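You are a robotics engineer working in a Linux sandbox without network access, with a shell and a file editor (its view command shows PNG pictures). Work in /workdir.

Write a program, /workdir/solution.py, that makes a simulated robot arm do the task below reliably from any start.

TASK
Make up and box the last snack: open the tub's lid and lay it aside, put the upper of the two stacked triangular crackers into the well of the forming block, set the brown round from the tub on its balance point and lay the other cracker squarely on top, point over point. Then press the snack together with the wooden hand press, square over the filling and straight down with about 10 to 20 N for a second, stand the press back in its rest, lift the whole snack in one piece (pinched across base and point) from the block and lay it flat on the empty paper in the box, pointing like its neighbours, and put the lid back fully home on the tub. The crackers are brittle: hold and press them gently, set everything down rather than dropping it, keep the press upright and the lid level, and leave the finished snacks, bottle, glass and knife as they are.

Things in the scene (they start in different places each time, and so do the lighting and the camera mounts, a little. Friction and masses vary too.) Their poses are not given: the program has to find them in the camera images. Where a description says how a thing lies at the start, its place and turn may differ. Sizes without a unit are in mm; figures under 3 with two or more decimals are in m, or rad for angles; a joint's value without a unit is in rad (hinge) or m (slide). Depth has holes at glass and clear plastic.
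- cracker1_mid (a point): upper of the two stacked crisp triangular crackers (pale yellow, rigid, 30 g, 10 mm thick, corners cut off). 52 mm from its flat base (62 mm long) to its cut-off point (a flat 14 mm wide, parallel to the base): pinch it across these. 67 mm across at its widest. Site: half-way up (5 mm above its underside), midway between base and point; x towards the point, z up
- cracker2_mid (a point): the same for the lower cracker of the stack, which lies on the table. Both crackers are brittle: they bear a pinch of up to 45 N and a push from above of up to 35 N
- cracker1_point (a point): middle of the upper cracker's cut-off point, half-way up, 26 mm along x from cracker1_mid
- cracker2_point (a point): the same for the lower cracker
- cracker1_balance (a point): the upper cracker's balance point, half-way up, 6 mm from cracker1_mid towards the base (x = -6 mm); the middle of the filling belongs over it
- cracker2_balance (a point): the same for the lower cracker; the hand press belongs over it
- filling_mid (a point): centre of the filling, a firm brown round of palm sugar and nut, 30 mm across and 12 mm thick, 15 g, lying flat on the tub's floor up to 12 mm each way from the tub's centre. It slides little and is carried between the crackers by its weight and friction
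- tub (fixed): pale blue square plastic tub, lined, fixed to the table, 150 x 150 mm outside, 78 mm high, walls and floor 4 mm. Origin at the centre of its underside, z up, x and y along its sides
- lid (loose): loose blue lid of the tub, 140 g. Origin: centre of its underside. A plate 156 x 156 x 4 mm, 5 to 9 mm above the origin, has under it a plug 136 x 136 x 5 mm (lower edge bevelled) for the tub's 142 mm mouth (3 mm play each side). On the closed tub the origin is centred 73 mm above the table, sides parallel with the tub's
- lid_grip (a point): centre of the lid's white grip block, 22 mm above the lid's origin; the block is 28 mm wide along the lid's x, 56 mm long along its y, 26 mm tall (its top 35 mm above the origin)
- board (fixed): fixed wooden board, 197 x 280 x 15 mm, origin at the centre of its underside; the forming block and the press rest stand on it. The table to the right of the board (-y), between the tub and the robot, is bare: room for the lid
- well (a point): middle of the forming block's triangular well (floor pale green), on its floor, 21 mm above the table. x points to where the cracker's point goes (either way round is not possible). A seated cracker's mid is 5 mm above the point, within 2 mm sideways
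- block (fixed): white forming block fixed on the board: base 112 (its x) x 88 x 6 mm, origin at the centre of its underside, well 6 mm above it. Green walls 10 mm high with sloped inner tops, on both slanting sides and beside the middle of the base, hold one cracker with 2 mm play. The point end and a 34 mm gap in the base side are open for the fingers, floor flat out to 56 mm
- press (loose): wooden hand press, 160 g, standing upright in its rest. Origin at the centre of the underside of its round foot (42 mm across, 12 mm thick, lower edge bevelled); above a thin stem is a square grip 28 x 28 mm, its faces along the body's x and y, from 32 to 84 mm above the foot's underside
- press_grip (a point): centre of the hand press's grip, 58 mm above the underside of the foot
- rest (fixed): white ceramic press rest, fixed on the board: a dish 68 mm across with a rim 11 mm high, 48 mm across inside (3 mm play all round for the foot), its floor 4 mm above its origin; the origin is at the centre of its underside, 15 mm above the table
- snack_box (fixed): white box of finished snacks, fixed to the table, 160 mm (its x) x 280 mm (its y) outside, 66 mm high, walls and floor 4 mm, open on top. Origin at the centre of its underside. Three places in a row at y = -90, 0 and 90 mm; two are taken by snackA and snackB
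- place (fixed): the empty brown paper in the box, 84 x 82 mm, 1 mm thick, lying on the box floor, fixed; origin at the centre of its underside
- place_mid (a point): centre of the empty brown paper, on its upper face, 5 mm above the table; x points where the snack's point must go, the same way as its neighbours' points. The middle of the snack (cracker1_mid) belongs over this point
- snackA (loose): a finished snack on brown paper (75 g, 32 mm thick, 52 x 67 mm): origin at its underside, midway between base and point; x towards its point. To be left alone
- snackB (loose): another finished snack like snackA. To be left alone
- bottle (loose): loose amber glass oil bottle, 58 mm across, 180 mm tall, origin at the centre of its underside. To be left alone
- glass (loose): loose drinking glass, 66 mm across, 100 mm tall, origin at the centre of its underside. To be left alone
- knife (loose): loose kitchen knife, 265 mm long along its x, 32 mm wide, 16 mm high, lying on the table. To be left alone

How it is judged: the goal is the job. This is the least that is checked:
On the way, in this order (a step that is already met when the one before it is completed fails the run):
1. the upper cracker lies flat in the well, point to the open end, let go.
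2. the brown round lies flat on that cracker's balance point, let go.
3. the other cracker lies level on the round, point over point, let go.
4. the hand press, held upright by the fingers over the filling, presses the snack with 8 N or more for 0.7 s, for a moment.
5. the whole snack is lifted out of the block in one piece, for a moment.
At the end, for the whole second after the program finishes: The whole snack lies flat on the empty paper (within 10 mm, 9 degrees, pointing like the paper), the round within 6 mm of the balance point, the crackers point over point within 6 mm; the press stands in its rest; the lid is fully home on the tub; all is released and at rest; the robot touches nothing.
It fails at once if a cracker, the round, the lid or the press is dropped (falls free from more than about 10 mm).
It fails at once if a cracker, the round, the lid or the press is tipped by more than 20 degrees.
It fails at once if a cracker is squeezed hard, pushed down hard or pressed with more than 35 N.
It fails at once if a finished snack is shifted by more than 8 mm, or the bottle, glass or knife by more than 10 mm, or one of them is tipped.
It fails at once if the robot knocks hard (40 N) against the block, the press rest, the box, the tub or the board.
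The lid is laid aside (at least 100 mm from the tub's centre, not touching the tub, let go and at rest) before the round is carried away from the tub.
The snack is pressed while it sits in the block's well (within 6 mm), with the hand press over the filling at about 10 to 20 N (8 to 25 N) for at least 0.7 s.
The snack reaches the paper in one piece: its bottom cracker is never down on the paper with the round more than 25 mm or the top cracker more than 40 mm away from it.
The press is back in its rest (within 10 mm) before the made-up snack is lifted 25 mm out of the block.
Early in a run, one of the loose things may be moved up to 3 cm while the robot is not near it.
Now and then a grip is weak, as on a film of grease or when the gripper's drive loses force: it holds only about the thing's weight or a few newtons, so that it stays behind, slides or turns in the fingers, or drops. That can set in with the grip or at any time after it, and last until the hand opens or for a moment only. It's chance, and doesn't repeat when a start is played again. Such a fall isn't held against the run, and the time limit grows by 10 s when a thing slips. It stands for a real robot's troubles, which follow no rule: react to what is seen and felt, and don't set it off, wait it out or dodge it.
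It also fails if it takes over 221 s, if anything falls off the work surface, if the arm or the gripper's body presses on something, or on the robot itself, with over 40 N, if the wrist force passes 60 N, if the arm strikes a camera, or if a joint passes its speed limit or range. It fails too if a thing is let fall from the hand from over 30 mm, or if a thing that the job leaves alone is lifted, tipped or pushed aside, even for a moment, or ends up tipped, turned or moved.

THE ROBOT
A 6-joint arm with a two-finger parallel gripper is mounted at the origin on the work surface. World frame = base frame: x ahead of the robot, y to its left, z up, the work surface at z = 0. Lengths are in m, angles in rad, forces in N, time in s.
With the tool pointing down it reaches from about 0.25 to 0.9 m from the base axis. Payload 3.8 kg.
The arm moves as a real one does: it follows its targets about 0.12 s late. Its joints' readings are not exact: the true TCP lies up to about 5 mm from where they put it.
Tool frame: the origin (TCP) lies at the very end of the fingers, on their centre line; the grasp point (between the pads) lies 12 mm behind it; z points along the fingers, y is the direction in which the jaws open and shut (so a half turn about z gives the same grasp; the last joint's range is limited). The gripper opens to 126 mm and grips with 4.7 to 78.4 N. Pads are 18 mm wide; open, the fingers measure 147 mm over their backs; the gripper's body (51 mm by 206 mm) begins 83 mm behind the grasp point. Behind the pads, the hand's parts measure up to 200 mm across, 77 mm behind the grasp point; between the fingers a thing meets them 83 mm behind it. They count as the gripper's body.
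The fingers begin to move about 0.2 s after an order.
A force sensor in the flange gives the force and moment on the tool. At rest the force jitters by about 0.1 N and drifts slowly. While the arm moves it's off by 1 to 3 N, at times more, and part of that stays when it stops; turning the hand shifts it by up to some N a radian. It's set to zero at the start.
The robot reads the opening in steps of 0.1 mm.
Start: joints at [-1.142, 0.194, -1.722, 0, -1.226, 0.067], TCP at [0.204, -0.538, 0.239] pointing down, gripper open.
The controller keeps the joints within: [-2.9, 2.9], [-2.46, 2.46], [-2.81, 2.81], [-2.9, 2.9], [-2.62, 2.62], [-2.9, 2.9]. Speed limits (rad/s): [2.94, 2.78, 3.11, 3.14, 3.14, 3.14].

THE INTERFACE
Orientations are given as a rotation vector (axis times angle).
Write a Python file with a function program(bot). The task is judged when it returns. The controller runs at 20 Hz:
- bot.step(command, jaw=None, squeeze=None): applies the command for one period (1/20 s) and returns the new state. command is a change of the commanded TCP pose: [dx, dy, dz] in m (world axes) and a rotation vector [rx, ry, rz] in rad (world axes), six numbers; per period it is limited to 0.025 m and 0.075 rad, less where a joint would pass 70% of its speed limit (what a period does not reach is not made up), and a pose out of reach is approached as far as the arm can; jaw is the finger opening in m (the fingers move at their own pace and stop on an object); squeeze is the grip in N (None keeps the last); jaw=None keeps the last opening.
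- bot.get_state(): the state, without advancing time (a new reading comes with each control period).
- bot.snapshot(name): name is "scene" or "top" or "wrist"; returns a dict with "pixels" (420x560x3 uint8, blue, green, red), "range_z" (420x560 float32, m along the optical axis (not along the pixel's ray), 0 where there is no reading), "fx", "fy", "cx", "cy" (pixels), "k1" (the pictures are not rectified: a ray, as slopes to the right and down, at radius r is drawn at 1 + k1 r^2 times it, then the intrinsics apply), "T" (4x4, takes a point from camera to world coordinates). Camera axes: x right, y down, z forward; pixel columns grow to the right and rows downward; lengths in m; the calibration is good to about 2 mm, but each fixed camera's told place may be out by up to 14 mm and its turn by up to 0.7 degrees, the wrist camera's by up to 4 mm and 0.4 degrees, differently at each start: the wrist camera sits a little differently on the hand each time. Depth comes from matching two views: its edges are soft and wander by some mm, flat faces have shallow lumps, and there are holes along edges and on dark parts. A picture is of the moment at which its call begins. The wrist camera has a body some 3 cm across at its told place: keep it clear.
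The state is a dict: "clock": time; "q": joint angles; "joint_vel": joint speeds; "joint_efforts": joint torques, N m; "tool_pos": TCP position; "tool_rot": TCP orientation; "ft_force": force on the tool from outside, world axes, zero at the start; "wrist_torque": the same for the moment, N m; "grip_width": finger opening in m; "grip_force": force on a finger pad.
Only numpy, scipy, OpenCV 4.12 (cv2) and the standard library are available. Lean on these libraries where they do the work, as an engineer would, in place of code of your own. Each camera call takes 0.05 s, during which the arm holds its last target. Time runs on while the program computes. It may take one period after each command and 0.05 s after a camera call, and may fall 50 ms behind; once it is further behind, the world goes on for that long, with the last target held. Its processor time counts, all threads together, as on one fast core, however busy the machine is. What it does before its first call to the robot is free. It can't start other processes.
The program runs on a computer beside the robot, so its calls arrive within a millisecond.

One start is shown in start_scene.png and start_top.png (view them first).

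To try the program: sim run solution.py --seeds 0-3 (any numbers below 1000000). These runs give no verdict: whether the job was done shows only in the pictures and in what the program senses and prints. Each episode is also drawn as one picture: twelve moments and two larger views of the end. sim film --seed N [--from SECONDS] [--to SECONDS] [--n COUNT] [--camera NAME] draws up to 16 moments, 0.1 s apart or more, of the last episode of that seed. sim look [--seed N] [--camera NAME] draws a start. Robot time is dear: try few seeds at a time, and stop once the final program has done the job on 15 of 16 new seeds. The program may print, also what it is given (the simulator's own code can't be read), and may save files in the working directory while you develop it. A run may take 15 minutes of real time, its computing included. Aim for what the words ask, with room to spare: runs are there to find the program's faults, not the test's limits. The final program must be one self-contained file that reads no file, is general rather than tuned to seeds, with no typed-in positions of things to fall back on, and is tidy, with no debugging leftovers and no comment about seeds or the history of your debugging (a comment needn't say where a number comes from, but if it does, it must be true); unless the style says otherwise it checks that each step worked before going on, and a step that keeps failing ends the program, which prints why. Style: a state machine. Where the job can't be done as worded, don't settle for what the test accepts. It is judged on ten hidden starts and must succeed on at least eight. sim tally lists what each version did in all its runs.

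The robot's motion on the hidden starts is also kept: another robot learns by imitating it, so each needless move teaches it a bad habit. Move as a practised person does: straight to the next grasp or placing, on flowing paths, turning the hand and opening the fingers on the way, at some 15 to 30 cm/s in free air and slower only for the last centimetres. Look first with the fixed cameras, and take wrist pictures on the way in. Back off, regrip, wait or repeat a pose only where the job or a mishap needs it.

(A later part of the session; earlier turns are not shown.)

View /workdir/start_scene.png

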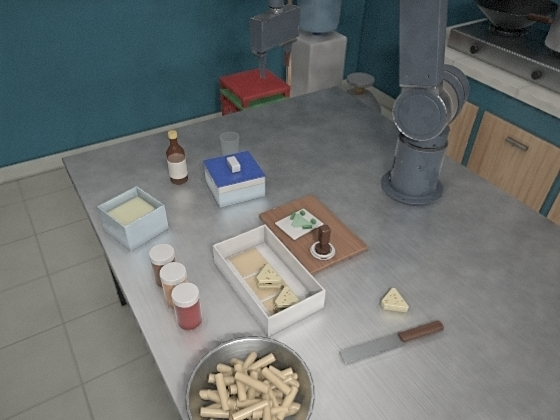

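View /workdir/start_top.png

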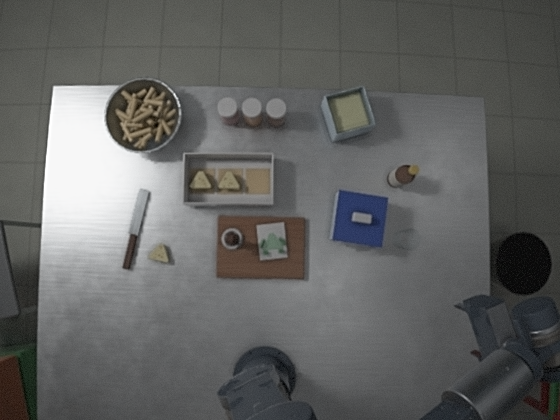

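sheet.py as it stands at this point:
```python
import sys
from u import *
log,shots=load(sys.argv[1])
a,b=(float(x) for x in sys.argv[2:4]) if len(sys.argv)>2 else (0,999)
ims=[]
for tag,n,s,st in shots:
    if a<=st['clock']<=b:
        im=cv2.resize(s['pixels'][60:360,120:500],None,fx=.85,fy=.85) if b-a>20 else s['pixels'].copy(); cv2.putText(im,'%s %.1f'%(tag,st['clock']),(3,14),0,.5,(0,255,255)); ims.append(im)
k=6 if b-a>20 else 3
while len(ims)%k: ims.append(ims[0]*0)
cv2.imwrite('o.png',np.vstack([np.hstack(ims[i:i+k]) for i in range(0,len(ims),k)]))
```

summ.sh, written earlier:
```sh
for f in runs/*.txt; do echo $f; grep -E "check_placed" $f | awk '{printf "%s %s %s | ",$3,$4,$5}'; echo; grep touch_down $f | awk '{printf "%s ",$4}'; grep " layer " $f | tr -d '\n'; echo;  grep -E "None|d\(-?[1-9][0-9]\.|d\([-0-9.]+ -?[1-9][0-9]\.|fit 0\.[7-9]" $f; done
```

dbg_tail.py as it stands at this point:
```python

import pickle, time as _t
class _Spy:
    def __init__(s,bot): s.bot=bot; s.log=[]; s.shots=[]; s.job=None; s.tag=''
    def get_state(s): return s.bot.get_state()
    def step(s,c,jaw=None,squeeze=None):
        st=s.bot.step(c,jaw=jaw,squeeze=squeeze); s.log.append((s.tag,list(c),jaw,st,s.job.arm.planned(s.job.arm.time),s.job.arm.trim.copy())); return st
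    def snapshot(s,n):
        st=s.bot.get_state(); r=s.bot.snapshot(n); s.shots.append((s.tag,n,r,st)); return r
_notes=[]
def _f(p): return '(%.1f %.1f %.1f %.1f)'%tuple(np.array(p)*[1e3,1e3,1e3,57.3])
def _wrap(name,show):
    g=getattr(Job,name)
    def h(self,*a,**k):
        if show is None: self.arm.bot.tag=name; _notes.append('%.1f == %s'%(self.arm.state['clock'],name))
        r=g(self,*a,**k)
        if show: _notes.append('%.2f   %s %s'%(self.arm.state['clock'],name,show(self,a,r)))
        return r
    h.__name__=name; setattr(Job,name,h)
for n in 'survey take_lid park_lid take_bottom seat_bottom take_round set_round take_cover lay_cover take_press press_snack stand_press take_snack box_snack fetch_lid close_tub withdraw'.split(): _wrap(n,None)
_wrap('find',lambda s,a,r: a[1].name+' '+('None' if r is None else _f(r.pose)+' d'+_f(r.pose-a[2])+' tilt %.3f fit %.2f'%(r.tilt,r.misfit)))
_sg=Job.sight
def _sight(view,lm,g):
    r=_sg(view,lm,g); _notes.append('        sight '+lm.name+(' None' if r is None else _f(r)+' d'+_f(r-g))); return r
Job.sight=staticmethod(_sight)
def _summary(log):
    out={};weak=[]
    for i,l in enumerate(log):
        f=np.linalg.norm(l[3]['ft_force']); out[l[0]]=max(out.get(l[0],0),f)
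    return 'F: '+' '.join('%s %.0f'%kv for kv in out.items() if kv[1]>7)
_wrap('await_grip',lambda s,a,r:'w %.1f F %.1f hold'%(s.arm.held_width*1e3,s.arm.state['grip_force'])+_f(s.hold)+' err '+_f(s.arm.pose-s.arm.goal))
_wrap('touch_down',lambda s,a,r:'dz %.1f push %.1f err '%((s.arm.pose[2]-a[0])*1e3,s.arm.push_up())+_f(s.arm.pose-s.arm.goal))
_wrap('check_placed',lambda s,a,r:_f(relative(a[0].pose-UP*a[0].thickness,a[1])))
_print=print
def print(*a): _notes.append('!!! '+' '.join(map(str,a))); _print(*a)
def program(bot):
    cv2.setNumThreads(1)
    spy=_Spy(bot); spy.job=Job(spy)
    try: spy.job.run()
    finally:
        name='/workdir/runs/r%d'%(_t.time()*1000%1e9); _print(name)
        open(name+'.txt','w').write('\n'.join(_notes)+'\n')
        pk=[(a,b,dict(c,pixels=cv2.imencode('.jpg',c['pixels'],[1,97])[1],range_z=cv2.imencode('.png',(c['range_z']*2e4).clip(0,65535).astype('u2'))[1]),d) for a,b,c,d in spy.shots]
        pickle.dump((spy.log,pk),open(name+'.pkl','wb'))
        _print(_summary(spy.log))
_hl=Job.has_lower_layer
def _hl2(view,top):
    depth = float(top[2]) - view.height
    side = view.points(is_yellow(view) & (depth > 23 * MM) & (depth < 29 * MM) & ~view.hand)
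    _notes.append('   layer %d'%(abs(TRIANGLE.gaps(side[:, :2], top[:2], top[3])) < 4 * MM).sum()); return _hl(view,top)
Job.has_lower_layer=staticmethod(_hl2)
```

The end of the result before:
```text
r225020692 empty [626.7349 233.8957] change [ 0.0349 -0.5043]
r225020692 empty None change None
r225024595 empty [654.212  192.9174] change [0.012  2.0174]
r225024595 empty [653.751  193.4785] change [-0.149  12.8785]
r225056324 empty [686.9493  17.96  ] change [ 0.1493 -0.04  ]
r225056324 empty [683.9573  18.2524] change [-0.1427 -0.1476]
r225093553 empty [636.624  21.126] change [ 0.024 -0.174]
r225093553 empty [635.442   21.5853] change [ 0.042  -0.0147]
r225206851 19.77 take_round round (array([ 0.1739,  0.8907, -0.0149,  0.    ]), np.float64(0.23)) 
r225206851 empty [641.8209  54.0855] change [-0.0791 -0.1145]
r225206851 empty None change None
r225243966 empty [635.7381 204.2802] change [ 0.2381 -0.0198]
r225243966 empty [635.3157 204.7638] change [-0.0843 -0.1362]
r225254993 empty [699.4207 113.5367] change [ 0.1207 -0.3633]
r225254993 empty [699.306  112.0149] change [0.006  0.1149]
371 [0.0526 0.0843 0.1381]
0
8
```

```bash
cd /workdir; OMP_NUM_THREADS=1 python3 -m cProfile -s tottime replay.py | grep -A18 "function calls"; uptime
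```

```text
         4411972 function calls (4389848 primitive calls) in 38.089 seconds

   Ordered by: internal time

   ncalls  tottime  percall  cumtime  percall filename:lineno(function)
      790    3.474    0.004    3.474    0.004 {imdecode}
      395    2.004    0.005    4.835    0.012 solution.py:208(__init__)
   105230    1.573    0.000    1.573    0.000 {method 'reduce' of 'numpy.ufunc' objects}
     1161    1.550    0.001    1.550    0.001 {split}
    30084    1.358    0.000    1.792    0.000 _index_tricks_impl.py:344(__getitem__)
    30347    0.964    0.000    2.378    0.000 solution.py:111(gaps)
     1327    0.861    0.001    0.861    0.001 solution.py:240(within)
     4738    0.801    0.000    1.062    0.000 _linalg.py:2442(lstsq)
      873    0.693    0.001    0.693    0.001 solution.py:284(height_above)
      766    0.671    0.001    0.671    0.001 {transform}
    26458    0.659    0.000    3.910    0.000 solution.py:120(residuals)
    35357    0.643    0.000    0.796    0.000 solution.py:70(turn)
     1580    0.632    0.000    0.632    0.000 solution.py:217(<genexpr>)
      873    0.615    0.001    2.054    0.002 solution.py:355(upper_plane)
 08:52:54 up  1:01,  0 users,  load average: 0.93, 1.75, 2.09
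```

```bash
cd /workdir; cat > inj2.py <<'E'

_plan={'seat_bottom':.9,'set_round':1.25,'lay_cover':1.2,'close_tub':1.0}; _t0={}
_step=_Spy.step
def _step2(s,c,jaw=None,squeeze=None):
    now=s.job.arm.time
    if s.tag in _plan:
        _t0.setdefault(s.tag,now)
        if s.tag!='close_tub' and 0<now-_t0[s.tag]-_plan[s.tag]<.2: jaw=max(jaw,s.job.arm.state['grip_width']+.006)
    return _step(s,c,jaw,squeeze)
_Spy.step=_step2
E
rm runs/*; cat solution.py dbg_tail.py inj.py > dbg.py; cat solution.py dbg_tail.py inj2.py > dbg2.py; sim run dbg.py --seeds 14 | grep -v drawn; sim run dbg2.py --seeds 16,21,24 | grep -v drawn; sh summ.sh
```

```text
seed 14: stopped at 21.22 s: the program stopped with an error, or used up its computing time (21.22 s, 0.17 s of it while the program computed)
  peaks (forces smoothed over 0.04 s; joint_speed as a share of its limit): {'wrist_N': 11.99, 'joint_speed': 0.28}
  printed:
    Traceback (most recent call last):
      File "/workdir/dbg.py", line 1414, in program
        try: spy.job.run()
             ~~~~~~~~~~~^^
      File "/workdir/dbg.py", line 814, in run
        state = state()
      File "/workdir/dbg.py", line 1434, in h
        return g(self)
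      File "/workdir/dbg.py", line 1391, in h
        r=g(self,*a,**k)
      File "/workdir/dbg.py", line 877, in seat_bottom
        self.well = self.put(self.well, slow_from=12 * MM, sight_seat=self.sight_well)
                    ~~~~~~~~^^^^^^^^^^^^^^^^^^^^^^^^^^^^^^^^^^^^^^^^^^^^^^^^^^^^^^^^^^
      File "/workdir/dbg.py", line 1265, in put
        seat, _ = self.lower(seat, slow_from, sight_seat)
                  ~~~~~~~~~~^^^^^^^^^^^^^^^^^^^^^^^^^^^^^
      File "/workdir/dbg.py", line 1296, in lower
        goal, _ = self.home_in(hand_goal(), aim, slow_from + 0.022, thing.width)
                  ~~~~~~~~~~~~^^^^^^^^^^^^^^^^^^^^^^^^^^^^^^^^^^^^^^^^^^^^^^^^^^
      File "/workdir/dbg.py", line 1077, in home_in
        goal = aim(view, hand)
      File "/workdir/dbg.py", line 1288, in aim
        seen = sight_seat(view, seat)
      File "/workdir/dbg.py", line 971, in sight_well
        return self.sight(view, BLOCK, is_pale, guess)
               ~~~~~~~~~~^^^^^^^^^^^^^^^^^^^^^^^^^^^^^
    TypeError: _sight() takes 3 positional arguments but 4 were given
    16.5 s, seat_bottom: staged fall
    /workdir/runs/r225642446
    F: park_lid 12 inj_seat_bottom 8
1 run
seed 16: stopped at 12.86 s: the program stopped with an error, or used up its computing time (12.86 s, 0.06 s of it while the program computed)
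  peaks (forces smoothed over 0.04 s; joint_speed as a share of its limit): {'wrist_N': 18.69, 'joint_speed': 0.29}
  printed:
    Traceback (most recent call last):
      File "/workdir/dbg2.py", line 1414, in program
        try: spy.job.run()
             ~~~~~~~~~~~^^
      File "/workdir/dbg2.py", line 814, in run
        state = state()
      File "/workdir/dbg2.py", line 1391, in h
        r=g(self,*a,**k)
      File "/workdir/dbg2.py", line 877, in seat_bottom
        self.well = self.put(self.well, slow_from=12 * MM, sight_seat=self.sight_well)
                    ~~~~~~~~^^^^^^^^^^^^^^^^^^^^^^^^^^^^^^^^^^^^^^^^^^^^^^^^^^^^^^^^^^
      File "/workdir/dbg2.py", line 1265, in put
        seat, _ = self.lower(seat, slow_from, sight_seat)
                  ~~~~~~~~~~^^^^^^^^^^^^^^^^^^^^^^^^^^^^^
      File "/workdir/dbg2.py", line 1296, in lower
        goal, _ = self.home_in(hand_goal(), aim, slow_from + 0.022, thing.width)
                  ~~~~~~~~~~~~^^^^^^^^^^^^^^^^^^^^^^^^^^^^^^^^^^^^^^^^^^^^^^^^^^
      File "/workdir/dbg2.py", line 1077, in home_in
        goal = aim(view, hand)
      File "/workdir/dbg2.py", line 1288, in aim
        seen = sight_seat(view, seat)
      File "/workdir/dbg2.py", line 971, in sight_well
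        return self.sight(view, BLOCK, is_pale, guess)
               ~~~~~~~~~~^^^^^^^^^^^^^^^^^^^^^^^^^^^^^
    TypeError: _sight() takes 3 positional arguments but 4 were given
    /workdir/runs/r225683153
    F: park_lid 19
seed 21: ran (18.66 s, 0.26 s of it while the program computed)
  peaks (forces smoothed over 0.04 s; joint_speed as a share of its limit): {'wrist_N': 22.61, 'joint_speed': 0.31}
  printed:
    12.5 s, seat_bottom: it has come out of the grip
    15.1 s, take_bottom: there is no room for the fingers beside the upper cracker
    15.6 s, take_bottom: there is no room for the fingers beside the upper cracker
    16.0 s, take_bottom: there is no room for the fingers beside the upper cracker
    16.5 s, take_bottom: there is no room for the fingers beside the upper cracker
    16.9 s, take_bottom: there is no room for the fingers beside the upper cracker
    Stopped: take_bottom failed 5 times, last because there is no room for the fingers beside the upper cracker.
    /workdir/runs/r225695693
    F: park_lid 23
seed 24: stopped at 16.07 s: the program stopped with an error, or used up its computing time (16.07 s, 0.28 s of it while the program computed)
  peaks (forces smoothed over 0.04 s; joint_speed as a share of its limit): {'wrist_N': 15.6, 'joint_speed': 0.23}
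  printed:
    Traceback (most recent call last):
      File "/workdir/dbg2.py", line 1414, in program
        try: spy.job.run()
             ~~~~~~~~~~~^^
      File "/workdir/dbg2.py", line 814, in run
        state = state()
      File "/workdir/dbg2.py", line 1391, in h
        r=g(self,*a,**k)
      File "/workdir/dbg2.py", line 877, in seat_bottom
        self.well = self.put(self.well, slow_from=12 * MM, sight_seat=self.sight_well)
                    ~~~~~~~~^^^^^^^^^^^^^^^^^^^^^^^^^^^^^^^^^^^^^^^^^^^^^^^^^^^^^^^^^^
      File "/workdir/dbg2.py", line 1265, in put
        seat, _ = self.lower(seat, slow_from, sight_seat)
                  ~~~~~~~~~~^^^^^^^^^^^^^^^^^^^^^^^^^^^^^
      File "/workdir/dbg2.py", line 1296, in lower
        goal, _ = self.home_in(hand_goal(), aim, slow_from + 0.022, thing.width)
                  ~~~~~~~~~~~~^^^^^^^^^^^^^^^^^^^^^^^^^^^^^^^^^^^^^^^^^^^^^^^^^^
      File "/workdir/dbg2.py", line 1077, in home_in
        goal = aim(view, hand)
      File "/workdir/dbg2.py", line 1288, in aim
        seen = sight_seat(view, seat)
      File "/workdir/dbg2.py", line 971, in sight_well
        return self.sight(view, BLOCK, is_pale, guess)
               ~~~~~~~~~~^^^^^^^^^^^^^^^^^^^^^^^^^^^^^
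    TypeError: _sight() takes 3 positional arguments but 4 were given
    13.2 s, seat_bottom: it has come out of the grip
    /workdir/runs/r225696383
    F: park_lid 16 take_bottom 10
3 run
runs/r225642446.txt
(0.5 -0.1 0.6 | 
0.5 0.3 
2.27   find lid (596.7 -281.5 80.7 178.2) d(1.4 -19.8 -0.7 0.2) tilt 0.003 fit 0.54
runs/r225683153.txt
(0.5 -0.4 0.5 | 
0.4 
runs/r225695693.txt
(0.5 -0.1 0.5 | 
0.4 
runs/r225696383.txt
(-0.8 0.4 0.5 | 
0.4 
2.41   find lid (617.6 -233.3 80.3 -2.5) d(4.9 -16.8 -0.5 -0.5) tilt 0.003 fit 0.61
```

```bash
cd /workdir; sed -i 's/def _sight(view,lm,g):/def _sight(view,o,c,g):/; s/r=_sg(view,lm,g); _notes.append(.        sight .+lm.name+/r=_sg(view,o,c,g); _notes.append("        sight "+("empty paper" if o is PAPER else "forming block")+/' dbg_tail.py; tail -14 runs/r225695693.txt; tail -9 runs/r225696383.txt; python3 sheet.py runs/r225695693.pkl 11 15.3; cp o.png o0.png; python3 sheet.py runs/r225696383.pkl 13 15.2; python3 -c "
import cv2,numpy as np
cv2.imwrite('o.png',np.vstack([cv2.imread('o0.png'),cv2.imread('o.png')]))"
```

View /workdir/o.png

```text
!!! 15.1 s, take_bottom: there is no room for the fingers beside the upper cracker
15.6 == take_bottom
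15.56   find upper cracker (434.1 37.3 24.1 267.5) d(0.2 0.0 0.0 0.1) tilt 0.010 fit 0.53
!!! 15.6 s, take_bottom: there is no room for the fingers beside the upper cracker
16.0 == take_bottom
16.01   find upper cracker (434.1 37.3 24.1 267.5) d(-0.0 0.0 0.0 0.0) tilt 0.007 fit 0.55
!!! 16.0 s, take_bottom: there is no room for the fingers beside the upper cracker
16.5 == take_bottom
16.46   find upper cracker (434.0 37.4 24.1 267.3) d(-0.1 0.0 -0.0 -0.2) tilt 0.009 fit 0.41
!!! 16.5 s, take_bottom: there is no room for the fingers beside the upper cracker
16.9 == take_bottom
16.91   find upper cracker (434.0 37.3 24.1 267.5) d(0.1 -0.0 0.0 0.2) tilt 0.006 fit 0.33
!!! 16.9 s, take_bottom: there is no room for the fingers beside the upper cracker
!!! Stopped: take_bottom failed 5 times, last because there is no room for the fingers beside the upper cracker.
12.0 == seat_bottom
!!! 13.2 s, seat_bottom: it has come out of the grip
13.6 == take_bottom
14.03   find upper cracker (427.6 105.0 36.3 359.1) d(-0.1 -0.2 -0.0 -0.2) tilt 0.174 fit 0.38
15.32   find upper cracker (427.1 104.9 36.2 359.5) d(-0.5 -0.1 -0.1 0.4) tilt 0.176 fit 0.29
15.62   await_grip w 51.9 F 11.0 hold(-0.0 0.0 7.3 450.4) err (-0.5 -0.1 0.1 -0.0)
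15.97   find upper cracker (423.0 103.3 45.1 359.4) d(0.2 0.1 0.1 -0.1) tilt 0.167 fit 0.36
16.0 == seat_bottom
16.02   find upper cracker (423.3 103.3 50.8 360.0) d(0.2 -0.0 -0.0 0.6) tilt 0.168 fit 0.31
```

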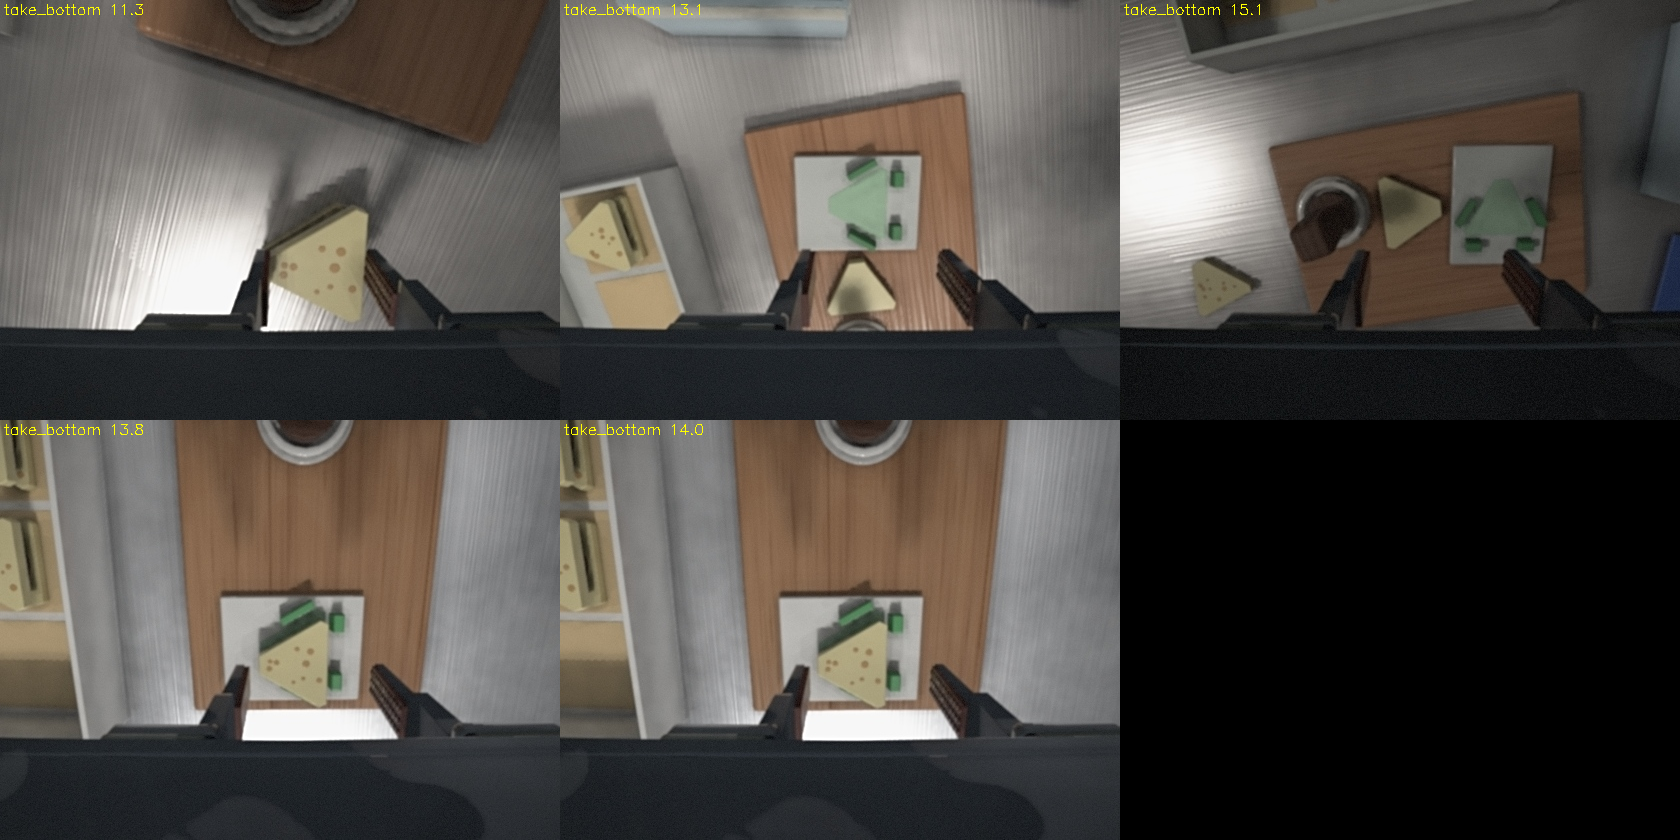

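```bash
cd /workdir; rm runs/*; cat solution.py dbg_tail.py inj.py > dbg.py; cat solution.py dbg_tail.py inj2.py > dbg2.py; sim run dbg.py --seeds 14 | grep -v drawn; sim run dbg2.py --seeds 16,24 | grep -v drawn; sh summ.sh
```

```text
seed 14: ran (125.14 s, 0.89 s of it while the program computed)
  peaks (forces smoothed over 0.04 s; joint_speed as a share of its limit): {'wrist_N': 15.6, 'joint_speed': 0.51}
  printed:
    16.6 s, seat_bottom: staged fall
    27.8 s, take_round: the grip on the round is weak
    34.6 s, set_round: staged fall
    55.2 s, press_snack: the press does not hold the force
    59.1 s, press_snack: the press does not hold the force
    72.3 s, box_snack: the snack's lower cracker is not in the hand
    Done after 123.3 s.
    /workdir/runs/r226101575
    F: park_lid 14 inj_seat_bottom 8 seat_bottom 12 take_round 9 inj_set_round 8 lay_cover 14 press_snack 16 stand_press 10 box_snack 11 fetch_lid 8
1 run
seed 16: ran (70.68 s, 0.68 s of it while the program computed)
  peaks (forces smoothed over 0.04 s; joint_speed as a share of its limit): {'wrist_N': 15.7, 'joint_speed': 0.44}
  printed:
    12.8 s, seat_bottom: it has come out of the grip
    24.0 s, take_round: the grip on the round is weak
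    27.4 s, set_round: it has come out of the grip
    38.3 s, lay_cover: it has come out of the grip
    Done after 69.1 s.
    /workdir/runs/r226298590
    F: park_lid 17 seat_bottom 9 take_round 12 set_round 13 lay_cover 13 press_snack 16 stand_press 12 box_snack 8 fetch_lid 7 close_tub 10
seed 24: ran (40.79 s, 0.99 s of it while the program computed)
  peaks (forces smoothed over 0.04 s; joint_speed as a share of its limit): {'wrist_N': 15.6, 'joint_speed': 0.23}
  printed:
    13.2 s, seat_bottom: it has come out of the grip
    24.8 s, set_round: it has come out of the grip
    35.5 s, lay_cover: it has come out of the grip
    36.7 s, take_cover: the other cracker is not where it was
    37.5 s, take_cover: there is no room for the fingers beside the other cracker
    38.0 s, take_cover: there is no room for the fingers beside the other cracker
    38.5 s, take_cover: there is no room for the fingers beside the other cracker
    38.9 s, take_cover: there is no room for the fingers beside the other cracker
    Stopped: take_cover failed 5 times, last because there is no room for the fingers beside the other cracker.
    /workdir/runs/r226214739
    F: park_lid 16 take_bottom 10
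2 run
runs/r226101575.txt
(0.6 -0.3 0.5 | (0.1 0.3 0.1 | (0.1 -0.1 -0.2 | (-0.6 -0.4 0.2 | (-0.5 0.5 0.1 | (-0.3 -1.3 0.0 | (-0.5 0.0 0.1 | (0.3 0.2 -0.2 | (-0.6 -0.1 0.2 | (-0.0 0.2 0.0 | (-1.5 0.4 -0.2 | (0.4 0.2 0.0 | 
0.5 0.3 0.1 0.2 -0.2 0.2 -0.8 -0.1 -0.6 0.2 0.1 0.1 -1.2 0.2 -0.7 0.1 -0.2 0.0    layer 2   layer 385   layer 426   layer 389
2.28   find lid (596.7 -281.7 80.9 178.2) d(1.4 -19.9 -0.5 0.2) tilt 0.003 fit 0.56
25.17   find round (600.3 -292.9 14.8 0.0) d(4.0 -12.0 -0.1 0.0) tilt 0.006 fit 0.34
runs/r226214739.txt
(-0.8 0.4 0.5 | (0.7 1.5 0.0 | (1.0 0.2 -0.2 | 
0.4 -1.2 -1.2 
2.41   find lid (617.6 -233.3 80.3 -2.5) d(4.9 -16.8 -0.5 -0.5) tilt 0.003 fit 0.61
36.66   find other cracker None
37.55   find other cracker (461.5 106.9 39.9 363.2) d(0.0 -0.3 -0.0 -0.4) tilt 0.495 fit 0.82
38.00   find other cracker (461.6 107.1 39.9 363.5) d(0.0 0.3 -0.0 0.3) tilt 0.493 fit 0.88
38.45   find other cracker (461.4 107.0 40.0 363.5) d(-0.1 -0.2 0.1 -0.0) tilt 0.496 fit 0.88
38.90   find other cracker (461.5 106.9 40.0 363.2) d(0.0 -0.0 0.0 -0.3) tilt 0.492 fit 0.79
runs/r226298590.txt
(0.5 -0.1 0.5 | (-0.1 0.3 0.0 | (-1.7 0.6 -0.2 | (0.0 -0.4 0.2 | (0.7 0.3 0.1 | (1.3 1.2 -0.3 | (0.4 -0.3 -0.0 | 
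0.5 2.5 -0.3 0.2 -0.6 0.2 -0.2 -0.0    layer 321   layer 324   layer 317
        sight empty paper None
```

```bash
cd /workdir && wc -l solution.py && sed -n 1,480p solution.py
```

```bash
cd /workdir && sed -n 480,930p solution.py
```

```bash
cd /workdir && sed -n 930,1400p solution.py
```

```text
1375 solution.py
"""Make up the last snack, press it, box it and close the tub.

The top camera gives a rough plan of the table. Wrist pictures taken on the way in give the
exact pose of each thing to be taken, of the thing in the hand and of the place it goes to.
A state machine (Job) does the steps, checks each, and takes a thing again if it slips.

A pose is (x, y, z, yaw) in metres and radians. A thing's pose is that of its upper face;
the hand's is that of the TCP, with the fingers pointing down.
"""
from collections import Counter
from contextlib import suppress
from copy import copy
from dataclasses import dataclass, replace
from typing import Callable

import cv2
import numpy as np
from scipy import ndimage
from scipy.optimize import least_squares
from scipy.spatial.transform import Rotation

MM = 0.001
UP = np.array([0.0, 0.0, 1.0, 0.0])

PERIOD = 0.05
LAG = 0.125                 # the arm follows its targets this late
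TRAVEL_SPEED = 0.28
VERTICAL_SPEED = 0.16
TURN_SPEED = 1.1
ACCELERATION = 0.6
LAST_JOINT_RANGE = 2.75     # a little inside the controller's limit
SHOULDER_OFFSET = 0.04      # sideways offset of the arm's plane from the base axis

CLEARANCE = 15 * MM         # kept from everything while the hand moves sideways
FINGER_GAP = 11 * MM        # between an open finger and the thing to be taken
NUDGE = 30 * MM             # how far a loose thing may be moved after the survey
TOUCH_FORCE = 2.0
KNOCK_FORCE = 6.0
PRESS_FORCES = (10.5, 12.0, 20.0)   # least, enough to stop pushing, most
PRESS_TIME = 1.1
TRIES = 5
WRIST_ROWS = 360
FLATNESS = 2.5 * MM         # depth scatter allowed within one face in a wrist picture

BOARD_TOP, WELL_FLOOR, REST_RIM, PAPER_TOP, TUB_RIM, GLASS_TOP = 0.015, 0.021, 0.026, 0.005, 0.078, 0.1
TUB_FLOOR, LID_SEAT = 0.004, 0.073
PLACE_PITCH = 0.09
BOX_RIM, END_WALL = 0.066, 0.048    # the end wall's middle lies this far from an outer place
BALANCE = np.array([-6 * MM, 0.0, 0.0, 0.0])


class Mishap(Exception):
    """A step went wrong, and may be tried again."""


class Slip(Mishap):
    """The thing has come out of the hand."""


class WeakGrip(Mishap):
    """The thing is still between the fingers, but they hold it feebly or it has slid."""


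class Broken(Mishap):
    """The snack has come apart."""


# ---------------------------------------------------------------- geometry

def turn(points, angle):
    c, s = np.cos(angle), np.sin(angle)
    return np.asarray(points) @ np.array([[c, s], [-s, c]])


def wrap(angle, period=2 * np.pi):
    return (angle + period / 2) % period - period / 2


def apart(a, b):
    return float(np.hypot(a[0] - b[0], a[1] - b[1]))


def relative(pose, frame):
    return np.r_[turn(pose[:2] - frame[:2], -frame[3]), pose[2] - frame[2], pose[3] - frame[3]]


def compose(frame, offset):
    return np.r_[frame[:2] + turn(offset[:2], frame[3]), frame[2] + offset[2], frame[3] + offset[3]]


class Outline:
    """A convex polygon, given counter-clockwise in mm, that looks the same `symmetry` times a turn."""

    def __init__(self, corners, symmetry):
        self.corners = np.array(corners, float) * MM
        self.period = 2 * np.pi / symmetry
        sides = np.roll(self.corners, -1, axis=0) - self.corners
        lengths = np.linalg.norm(sides, axis=1)
        self.normals = np.c_[sides[:, 1], -sides[:, 0]] / lengths[:, None]
        self.offsets = (self.normals * self.corners).sum(axis=1)
        moments = cv2.moments(np.array(corners, np.float32))
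        self.area = moments["m00"] * MM * MM
        self.centroid = np.array([moments["m10"], moments["m01"]]) / moments["m00"] * MM
        self.radius = np.linalg.norm(self.corners, axis=1).max()
        along = (np.arange(96) + 0.5) / 96 * lengths.sum()
        starts = np.cumsum(lengths) - lengths
        side = np.searchsorted(starts, along, "right") - 1
        self.rim = self.corners[side] + sides[side] * ((along - starts[side]) / lengths[side])[:, None]
        self.rim_normals = self.normals[side]

    def gaps(self, points, xy, yaw):
        """Signed distance of points from the outline laid at xy and yaw."""
        return (turn(points - xy, -yaw) @ self.normals.T - self.offsets).max(axis=1)

    def fit(self, points, xy, yaw, noise):
        """Lay the outline on edge points. Returns xy, yaw and the mean gap in units of noise.

        Soft edges make a thing look a little larger or smaller, so the outline may swell a little.
        """
        def residuals(p):
            gaps = self.gaps(points, xy + p[:2] * MM, yaw + p[2] * MM / self.radius) - p[3] * MM
            return np.r_[gaps / noise, 0.02 * p[:3], p[3] * MM / noise]

        found = least_squares(residuals, np.zeros(4), loss="soft_l1", ftol=1e-3, max_nfev=15)
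        misfit = np.minimum(abs(found.fun[:-4]), 4).mean() + max(0.0, abs(found.fun[-1]) - 4)
        return xy + found.x[:2] * MM, yaw + found.x[2] * MM / self.radius, misfit


def rectangle(length, width, symmetry):
    return Outline(np.array([(1, -1), (1, 1), (-1, 1), (-1, -1)]) * (length / 2, width / 2), symmetry)


TRIANGLE = Outline([(26, -7), (26, 7), (-21, 33.7), (-26, 31), (-26, -31), (-21, -33.7)], 1)
DISC = Outline([turn((15.1, 0), a) for a in np.arange(24) * np.pi / 12], 24)
GRIP = Outline([turn(c, a) for a in np.arange(4) * np.pi / 2 for c in ((14, -11), (14, 11))], 4)
PLATE = rectangle(156, 156, 4)
BLOCK = rectangle(112, 88, 2)
PAPER = rectangle(84, 82, 2)


# ---------------------------------------------------------------- vision

def is_yellow(view):
    return (view.warmth > 0.07) & (view.redness < 0.09)


def is_brown(view):
    return view.redness > 0.04


def is_blue(view):
    return view.warmth < -0.15


def is_green(view):
    return (view.redness < -0.05) & (view.warmth > -0.1)


def is_pale(view):
    return view.redness < 0.06


def is_tan(view):
    return view.warmth > 0.11


class Camera:
    """One camera, with its undistorted rays and what is learnt about its colours and its mount."""

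    def __init__(self, bot, name):
        self.bot, self.name = bot, name
        self.rays = None
        self.gains = np.ones(3, np.float32)
        self.mount_error = np.zeros(3)

    def shoot(self):
        shot = self.bot.snapshot(self.name)
        if self.rays is None:
            rows, columns = np.indices(shot["range_z"].shape, np.float32)
            drawn = np.dstack([(columns - shot["cx"]) / shot["fx"], (rows - shot["cy"]) / shot["fy"]])
            drawn_squared = (drawn[..., 0] ** 2 + drawn[..., 1] ** 2).astype(np.float32)
            stretch = np.ones_like(rows)
            for _ in range(5):
                stretch = 1 + np.float32(shot["k1"]) * drawn_squared / stretch ** 2
            self.rays = np.dstack([drawn / stretch[..., None], np.ones_like(rows)]).astype(np.float32)
        if self.name == "wrist":    # the lowest rows show only the gripper's body
            shot = dict(shot, pixels=shot["pixels"][:WRIST_ROWS], range_z=shot["range_z"][:WRIST_ROWS])
            self.rays = self.rays[:WRIST_ROWS]
        return shot

    def balance_white(self, view):
        """Take the steel table for grey."""
        table = view.pixels[::4, ::4][abs(view.height[::4, ::4]) < 8 * MM]
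        grey = np.median(table[table.max(axis=1) < 240], axis=0)
        self.gains = (grey.mean() / grey).astype(np.float32)


@dataclass
class Face:
    pose: np.ndarray
    tilt: float
    misfit: float


class View:
    """A picture as points in the world, with two measures of hue that shadows leave alone."""

    def __init__(self, camera, shot, placement):
        self.shot, self.pixels, self.rays = shot, shot["pixels"], camera.rays
        self.rotation, self.origin = placement[:3, :3], placement[:3, 3]
        self.close_up = camera.name == "wrist"
        self.depth = cv2.medianBlur(shot["range_z"], 5 if self.close_up else 3)
        self.holes = self.depth == 0
        self.local = self.rays * self.depth[..., None]
        self.x, self.y, self.height = cv2.split(cv2.transform(self.local, placement[:3]))
        self.height[self.holes] = -1.0
        blue, green, red = (channel * gain + 1 for channel, gain
                            in zip(cv2.split(cv2.blur(self.pixels, (3, 3))), camera.gains))
        self.warmth = (red - blue) / (red + blue)
        self.redness = (red - green) / (red + green)
        self.hand = np.zeros_like(self.holes)

    def around(self, centre, radius):
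        """The part of the picture round a point, which is quicker to work on."""
        local = (centre[:3] - self.origin) @ self.rotation
        middle = local[:2] / local[2] * self.shot["fx"] + (self.shot["cx"], self.shot["cy"])
        half = 1.2 * radius / local[2] * self.shot["fx"] + 12
        left, top = np.clip(middle - half, 0, np.array(self.depth.shape[::-1]) - 20).astype(int)
        right, bottom = np.maximum(middle + half, 20).astype(int)
        part = copy(self)
        for name, image in vars(self).items():
            if np.shape(image)[:2] == self.depth.shape:
                setattr(part, name, image[top:bottom, left:right])
        part.shot = dict(self.shot, cx=self.shot["cx"] - left, cy=self.shot["cy"] - top)
        return part

    def points(self, mask):
        return np.c_[self.x[mask], self.y[mask], self.height[mask]].astype(float)

    def within(self, centre, radius):
        return (self.x - float(centre[0])) ** 2 + (self.y - float(centre[1])) ** 2 < radius ** 2

    def read(self, image, points):
        """The image's values where the given world points are drawn."""
        local = (points - self.origin) @ self.rotation
        slopes = local[..., :2] / local[..., 2:]
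        slopes *= 1 + self.shot["k1"] * (slopes ** 2).sum(axis=-1, keepdims=True)
        at = slopes * (self.shot["fx"], self.shot["fy"]) + (self.shot["cx"], self.shot["cy"])
        return cv2.remap(image, at.astype(np.float32), None, cv2.INTER_LINEAR, borderMode=cv2.BORDER_REPLICATE)

    def on_plane(self, rows, columns, plane):
        """Where the pixels' rays meet the plane z = a x + b y + c."""
        rays = self.rays[rows, columns] @ self.rotation.T
        normal = np.array([-plane[0], -plane[1], 1.0])
        reach = (plane[2] - normal @ self.origin) / (rays @ normal)
        return self.origin[:2] + rays[:, :2] * reach[:, None]

    def blobs(self, mask, least_area, most_area=np.inf):
        """The connected parts of a mask that cover the given area."""
        count, labels, stats, _ = cv2.connectedComponentsWithStats(mask.astype(np.uint8), connectivity=4)
        for label in 1 + np.flatnonzero(stats[1:count, cv2.CC_STAT_AREA] > 20):
            blob = labels == label
            if least_area < self.area(blob) < most_area:
                yield blob

    def faces(self, outline, mask, guess=None, whole=False):
        """All flat faces in the mask that have this outline. With a guess, most of one may be hidden.

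        Glare washes colour out, so unless the mask is `whole` it only seeds a face, which then spreads by depth.
        """
        least = (0.5 if guess is None else 0.2) * outline.area
        found = []
        for blob in self.blobs(mask & ~self.hand, least if whole else 1e-4, 4 * outline.area):
            for patch in [blob] if whole else [self.spread(blob, outline), blob]:
                face = self.measure(outline, patch, guess) if self.area(patch) > least else None
                if face is not None and face.misfit < 1.0:
                    found.append(face)
                    break
        return found

    def area(self, mask):
        return (self.depth[mask] ** 2).sum() / self.shot["fx"] ** 2

    def height_above(self, plane):
        return self.height - (self.x * float(plane[0]) + self.y * float(plane[1]) + float(plane[2]))

    def spread(self, blob, outline):
        """The flat patch of which the blob is a part. It stops at the well's green walls."""
        points = self.points(blob)
        plane = upper_plane(points, FLATNESS, may_tilt=True)
        flat = ((abs(self.height_above(plane)) < FLATNESS) & ~self.hand & ~is_green(self)
                & self.within(points.mean(axis=0), 2 * outline.radius))
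        labels = cv2.connectedComponents(flat.astype(np.uint8), connectivity=4)[1]
        counts = np.bincount(labels[blob & flat], minlength=1)
        return labels == counts.argmax() if counts.any() else blob

    def measure(self, outline, blob, guess):
        """Fit a plane to the blob's upper face, and the outline to the part of its edge that is in view."""
        pixel = float(np.median(self.depth[blob])) / self.shot["fx"]
        band, noise = (FLATNESS, max(0.8 * MM, pixel)) if self.close_up else (6 * MM, 2 * MM)
        plane = upper_plane(self.points(blob), band, may_tilt=self.close_up)
        above = self.height_above(plane)
        face = (blob & (abs(above) < band)).astype(np.uint8)
        covered = (self.hand | (above > 2.5 * band)).astype(np.uint8)
        covered[[0, -1]] = covered[:, [0, -1]] = 1
        hidden = cv2.dilate(covered, np.ones((11, 11) if self.close_up else (3, 3), np.uint8))
        contours = cv2.findContours(face, cv2.RETR_EXTERNAL, cv2.CHAIN_APPROX_NONE)[0]
        if not contours:
            return None
        columns, rows = max(contours, key=len)[:, 0].T
        seen = hidden[rows, columns] == 0
        if seen.sum() < 20:
            return None
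        edge = self.on_plane(rows[seen], columns[seen], plane)[::1 + seen.sum() // 160]

        if guess is None:
            starts = likely_lays(outline, edge, self.on_plane(*np.nonzero(face), plane).mean(axis=0))
        else:
            starts = [(guess[:2], guess[3])]
        xy, yaw, misfit = min((outline.fit(edge, *start, noise) for start in starts), key=lambda fit: fit[2])
        if self.close_up and outline is GRIP:
            xy = xy + self.wall_offset(xy, yaw, plane)
        elif self.close_up:
            edge = self.colour_edges(outline, xy, yaw, plane, hidden)
            if len(edge) > 20:
                xy, yaw, _ = outline.fit(edge, xy, yaw, noise / 2)
        return Face(np.r_[xy, plane @ np.r_[xy, 1], yaw], float(np.arctan(np.hypot(*plane[:2]))), misfit)

    def wall_offset(self, xy, yaw, plane):
        """Sharpen the fit of the press's rounded top: how far off it the side that faces the camera stands."""
        facing = max(yaw + np.arange(4) * np.pi / 2, key=lambda angle: turn(self.origin[:2] - xy, -angle)[0])
        depth = float(plane @ np.r_[xy, 1]) - self.height
        points = self.points(self.within(xy, 0.022) & (depth > 0.008) & (depth < 0.042) & ~self.hand)
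        out, across = turn(points[:, :2] - xy, -facing).T
        middle = out[(abs(across) < 7 * MM) & (out > 8 * MM)]
        if len(middle) < 50:
            return np.zeros(2)
        wall = np.median(middle)
        return turn((wall - GRIP.corners.max(), np.percentile(across[out > wall - 1.5 * MM], [5, 95]).mean()), facing)

    def colour_edges(self, outline, xy, yaw, plane, hidden):
        """Sharpen a fit: the innermost clear step in colour across each bit of the outline."""
        steps = np.arange(-3, 3.1, 0.25) * MM
        lines = xy + turn(outline.rim[:, None] + outline.rim_normals[:, None] * steps[:, None], yaw)
        lines = np.dstack([lines, lines @ plane[:2] + plane[2]])
        colours = self.read(self.pixels, lines).astype(np.float32)
        change = np.linalg.norm(ndimage.gaussian_filter1d(colours, 1.5, axis=1, order=1), axis=2)
        inner = change[:, 1:-1]
        peaks = ((inner >= change[:, :-2]) & (inner >= change[:, 2:])
                 & (inner > np.maximum(2.0, 0.3 * change.max(axis=1, keepdims=True))))
        usable = peaks.any(axis=1) & (self.read(hidden, lines)[:, len(steps) // 2] == 0)
        return lines[np.arange(len(lines)), 1 + peaks.argmax(axis=1), :2][usable]


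def upper_plane(points, band, may_tilt):
    """The plane z = a x + b y + c of the upper face among the points."""
    points = points[::1 + len(points) // 1500]
    plane = np.array([0.0, 0.0, np.percentile(points[:, 2], 70, method="nearest")])
    design = np.c_[points[:, :2], np.ones(len(points))]
    for share in (1.0, 1.0, 0.7, 0.5, 0.5):
        near = abs(design @ plane - points[:, 2]) < share * band
        if near.sum() < 10:
            break
        if may_tilt:
            plane = np.linalg.lstsq(design[near], points[near, 2], rcond=None)[0]
        else:
            plane[2] = points[near, 2].mean()
    return plane


def likely_lays(outline, edge, centroid):
    """Where to start fitting an outline. A cracker's three corners differ little, so each is tried."""
    lays = [(centroid - turn(outline.centroid, yaw), yaw) for yaw in np.arange(0, outline.period, 0.12)]
    _, best = min(lays, key=lambda lay: abs(outline.gaps(edge, *lay)).mean())
    yaws = best + np.arange(3) * 2 * np.pi / 3 if outline is TRIANGLE else [best]
    return [(centroid - turn(outline.centroid, yaw), yaw) for yaw in yaws]


def levelled_view(camera):
    """A fixed camera's view, with its told tilt and height corrected so that the table is z = 0."""
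    shot = camera.shoot()
    placement = shot["T"].copy()
    local = (camera.rays[::4, ::4] * shot["range_z"][::4, ::4, None]).reshape(-1, 3)
    points = local @ placement[:3, :3].T + placement[:3, 3]
    for band in (0.035, 0.012, 0.006):
        table = points[(abs(points[:, 2]) < band) & (np.hypot(points[:, 0], points[:, 1]) < 0.9)]
        a, b, c = np.linalg.lstsq(np.c_[table[:, :2], np.ones(len(table))], table[:, 2], rcond=None)[0]
        placement[2, 3] -= a * placement[0, 3] + b * placement[1, 3] + c
        placement[:3, :3] = Rotation.from_rotvec([-b, a, 0]).as_matrix() @ placement[:3, :3]
        points = local @ placement[:3, :3].T + placement[:3, 3]
    camera.balance_white(View(camera, shot, placement))
    return View(camera, shot, placement)


def tool_frame(state):
    frame = np.eye(4)
    frame[:3, :3] = Rotation.from_rotvec(state["tool_rot"]).as_matrix()
    frame[:3, 3] = state["tool_pos"]
    return frame


def calibrate_wrist(camera, state):
    """Find how far the wrist camera is from its told place, from where it sees the open fingers."""
    pad_front, seen_tip = 9 * MM, -1.4 * MM     # in the tool frame, the tip as it shows in the picture
    shot = camera.shoot()
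    view = View(camera, shot, np.linalg.inv(tool_frame(state)) @ shot["T"])
    x, y, z = view.points((view.height > -0.04) & (view.height < -0.012)).T
    half = state["grip_width"] / 2
    inner = (abs(x) < 4 * MM) & (abs(abs(y) - half) < 7 * MM)
    error_y = np.mean([np.median(y[inner & (side * y > 0)]) for side in (-1, 1)])
    front = np.median(x[(abs(abs(y - error_y) - half - 4 * MM) < 2 * MM) & (abs(x - pad_front) < 8 * MM)])
    along = np.arange(-12, 12, 0.2) * MM
    grey = cv2.cvtColor(view.pixels, cv2.COLOR_BGR2GRAY).astype(np.float32)
    tips = []
    for side in (-1, 1):
        across = error_y + side * (half + np.array([3, 4, 5]) * MM)
        shade = view.read(grey, np.dstack(np.broadcast_arrays(front, across[:, None], along))).mean(axis=0)
        tips.append(along[np.argmax(shade > (shade[:5].mean() + shade[-5:].mean()) / 2)])
    camera.mount_error = np.array([front - pad_front, error_y, np.mean(tips) - seen_tip])
    if not np.linalg.norm(camera.mount_error) < 10 * MM:
        raise Mishap("the fingers do not show where they should in the wrist picture")


def wrist_view(camera, state):
    """A wrist picture, corrected for the mount, with the hand's own parts marked."""
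    shot = camera.shoot()
    tool = tool_frame(state)
    mount = np.linalg.inv(tool) @ shot["T"]
    mount[:3, 3] -= camera.mount_error
    view = View(camera, shot, tool @ mount)
    x, y, z = cv2.split(cv2.transform(view.local, mount[:3]))
    beside_jaws = abs(y) - state["grip_width"] / 2
    fingers = (abs(x) < 14 * MM) & (beside_jaws > -0.5 * MM) & (beside_jaws < 14 * MM) & (z < 1 * MM)
    view.hand = ~view.holes & (fingers | ((z < -0.05) & (x < 0.035)))
    return view


# ---------------------------------------------------------------- the scene

@dataclass(eq=False)
class Thing:
    """A loose thing that the hand takes with its jaws along the thing's x."""
    name: str
    outline: Outline
    colour: Callable
    thickness: float            # from the upper face down to the underside
    width: float                # between the pads
    sink: float                 # how far the fingertips reach below the upper face
    squeeze: float
    grip_period: float = np.pi  # the turn about z after which the grasp is the same
    knob: float = 0.0           # height of what stands on the upper face
    flare: float = 0.0          # how much farther out than the upper face it reaches lower down
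    pose: np.ndarray = None
    astray: bool = False        # it is not where it was last seen


def the_one(candidates, what):
    if not candidates:
        raise Mishap(f"the {what} is not to be seen")
    return candidates[0]


def best_first(faces):
    return sorted(faces, key=lambda face: face.misfit)


class Layout:
    """What the top camera shows: rough poses, and the points that the hand must keep clear of."""

    def __init__(self, view):
        self.lid = self.find_lid(view)
        board = self.find_board(view)
        self.press = self.find_press(view, board)
        self.well = self.find_well(view, board)
        self.stack = self.find_stack(view, board)
        self.neighbours, self.paper = self.find_paper(view)
        self.obstacles, self.table = self.find_obstacles(view)

    def shift(self, offset):
        """Move all surveyed poses, in place, by the camera's error."""
```

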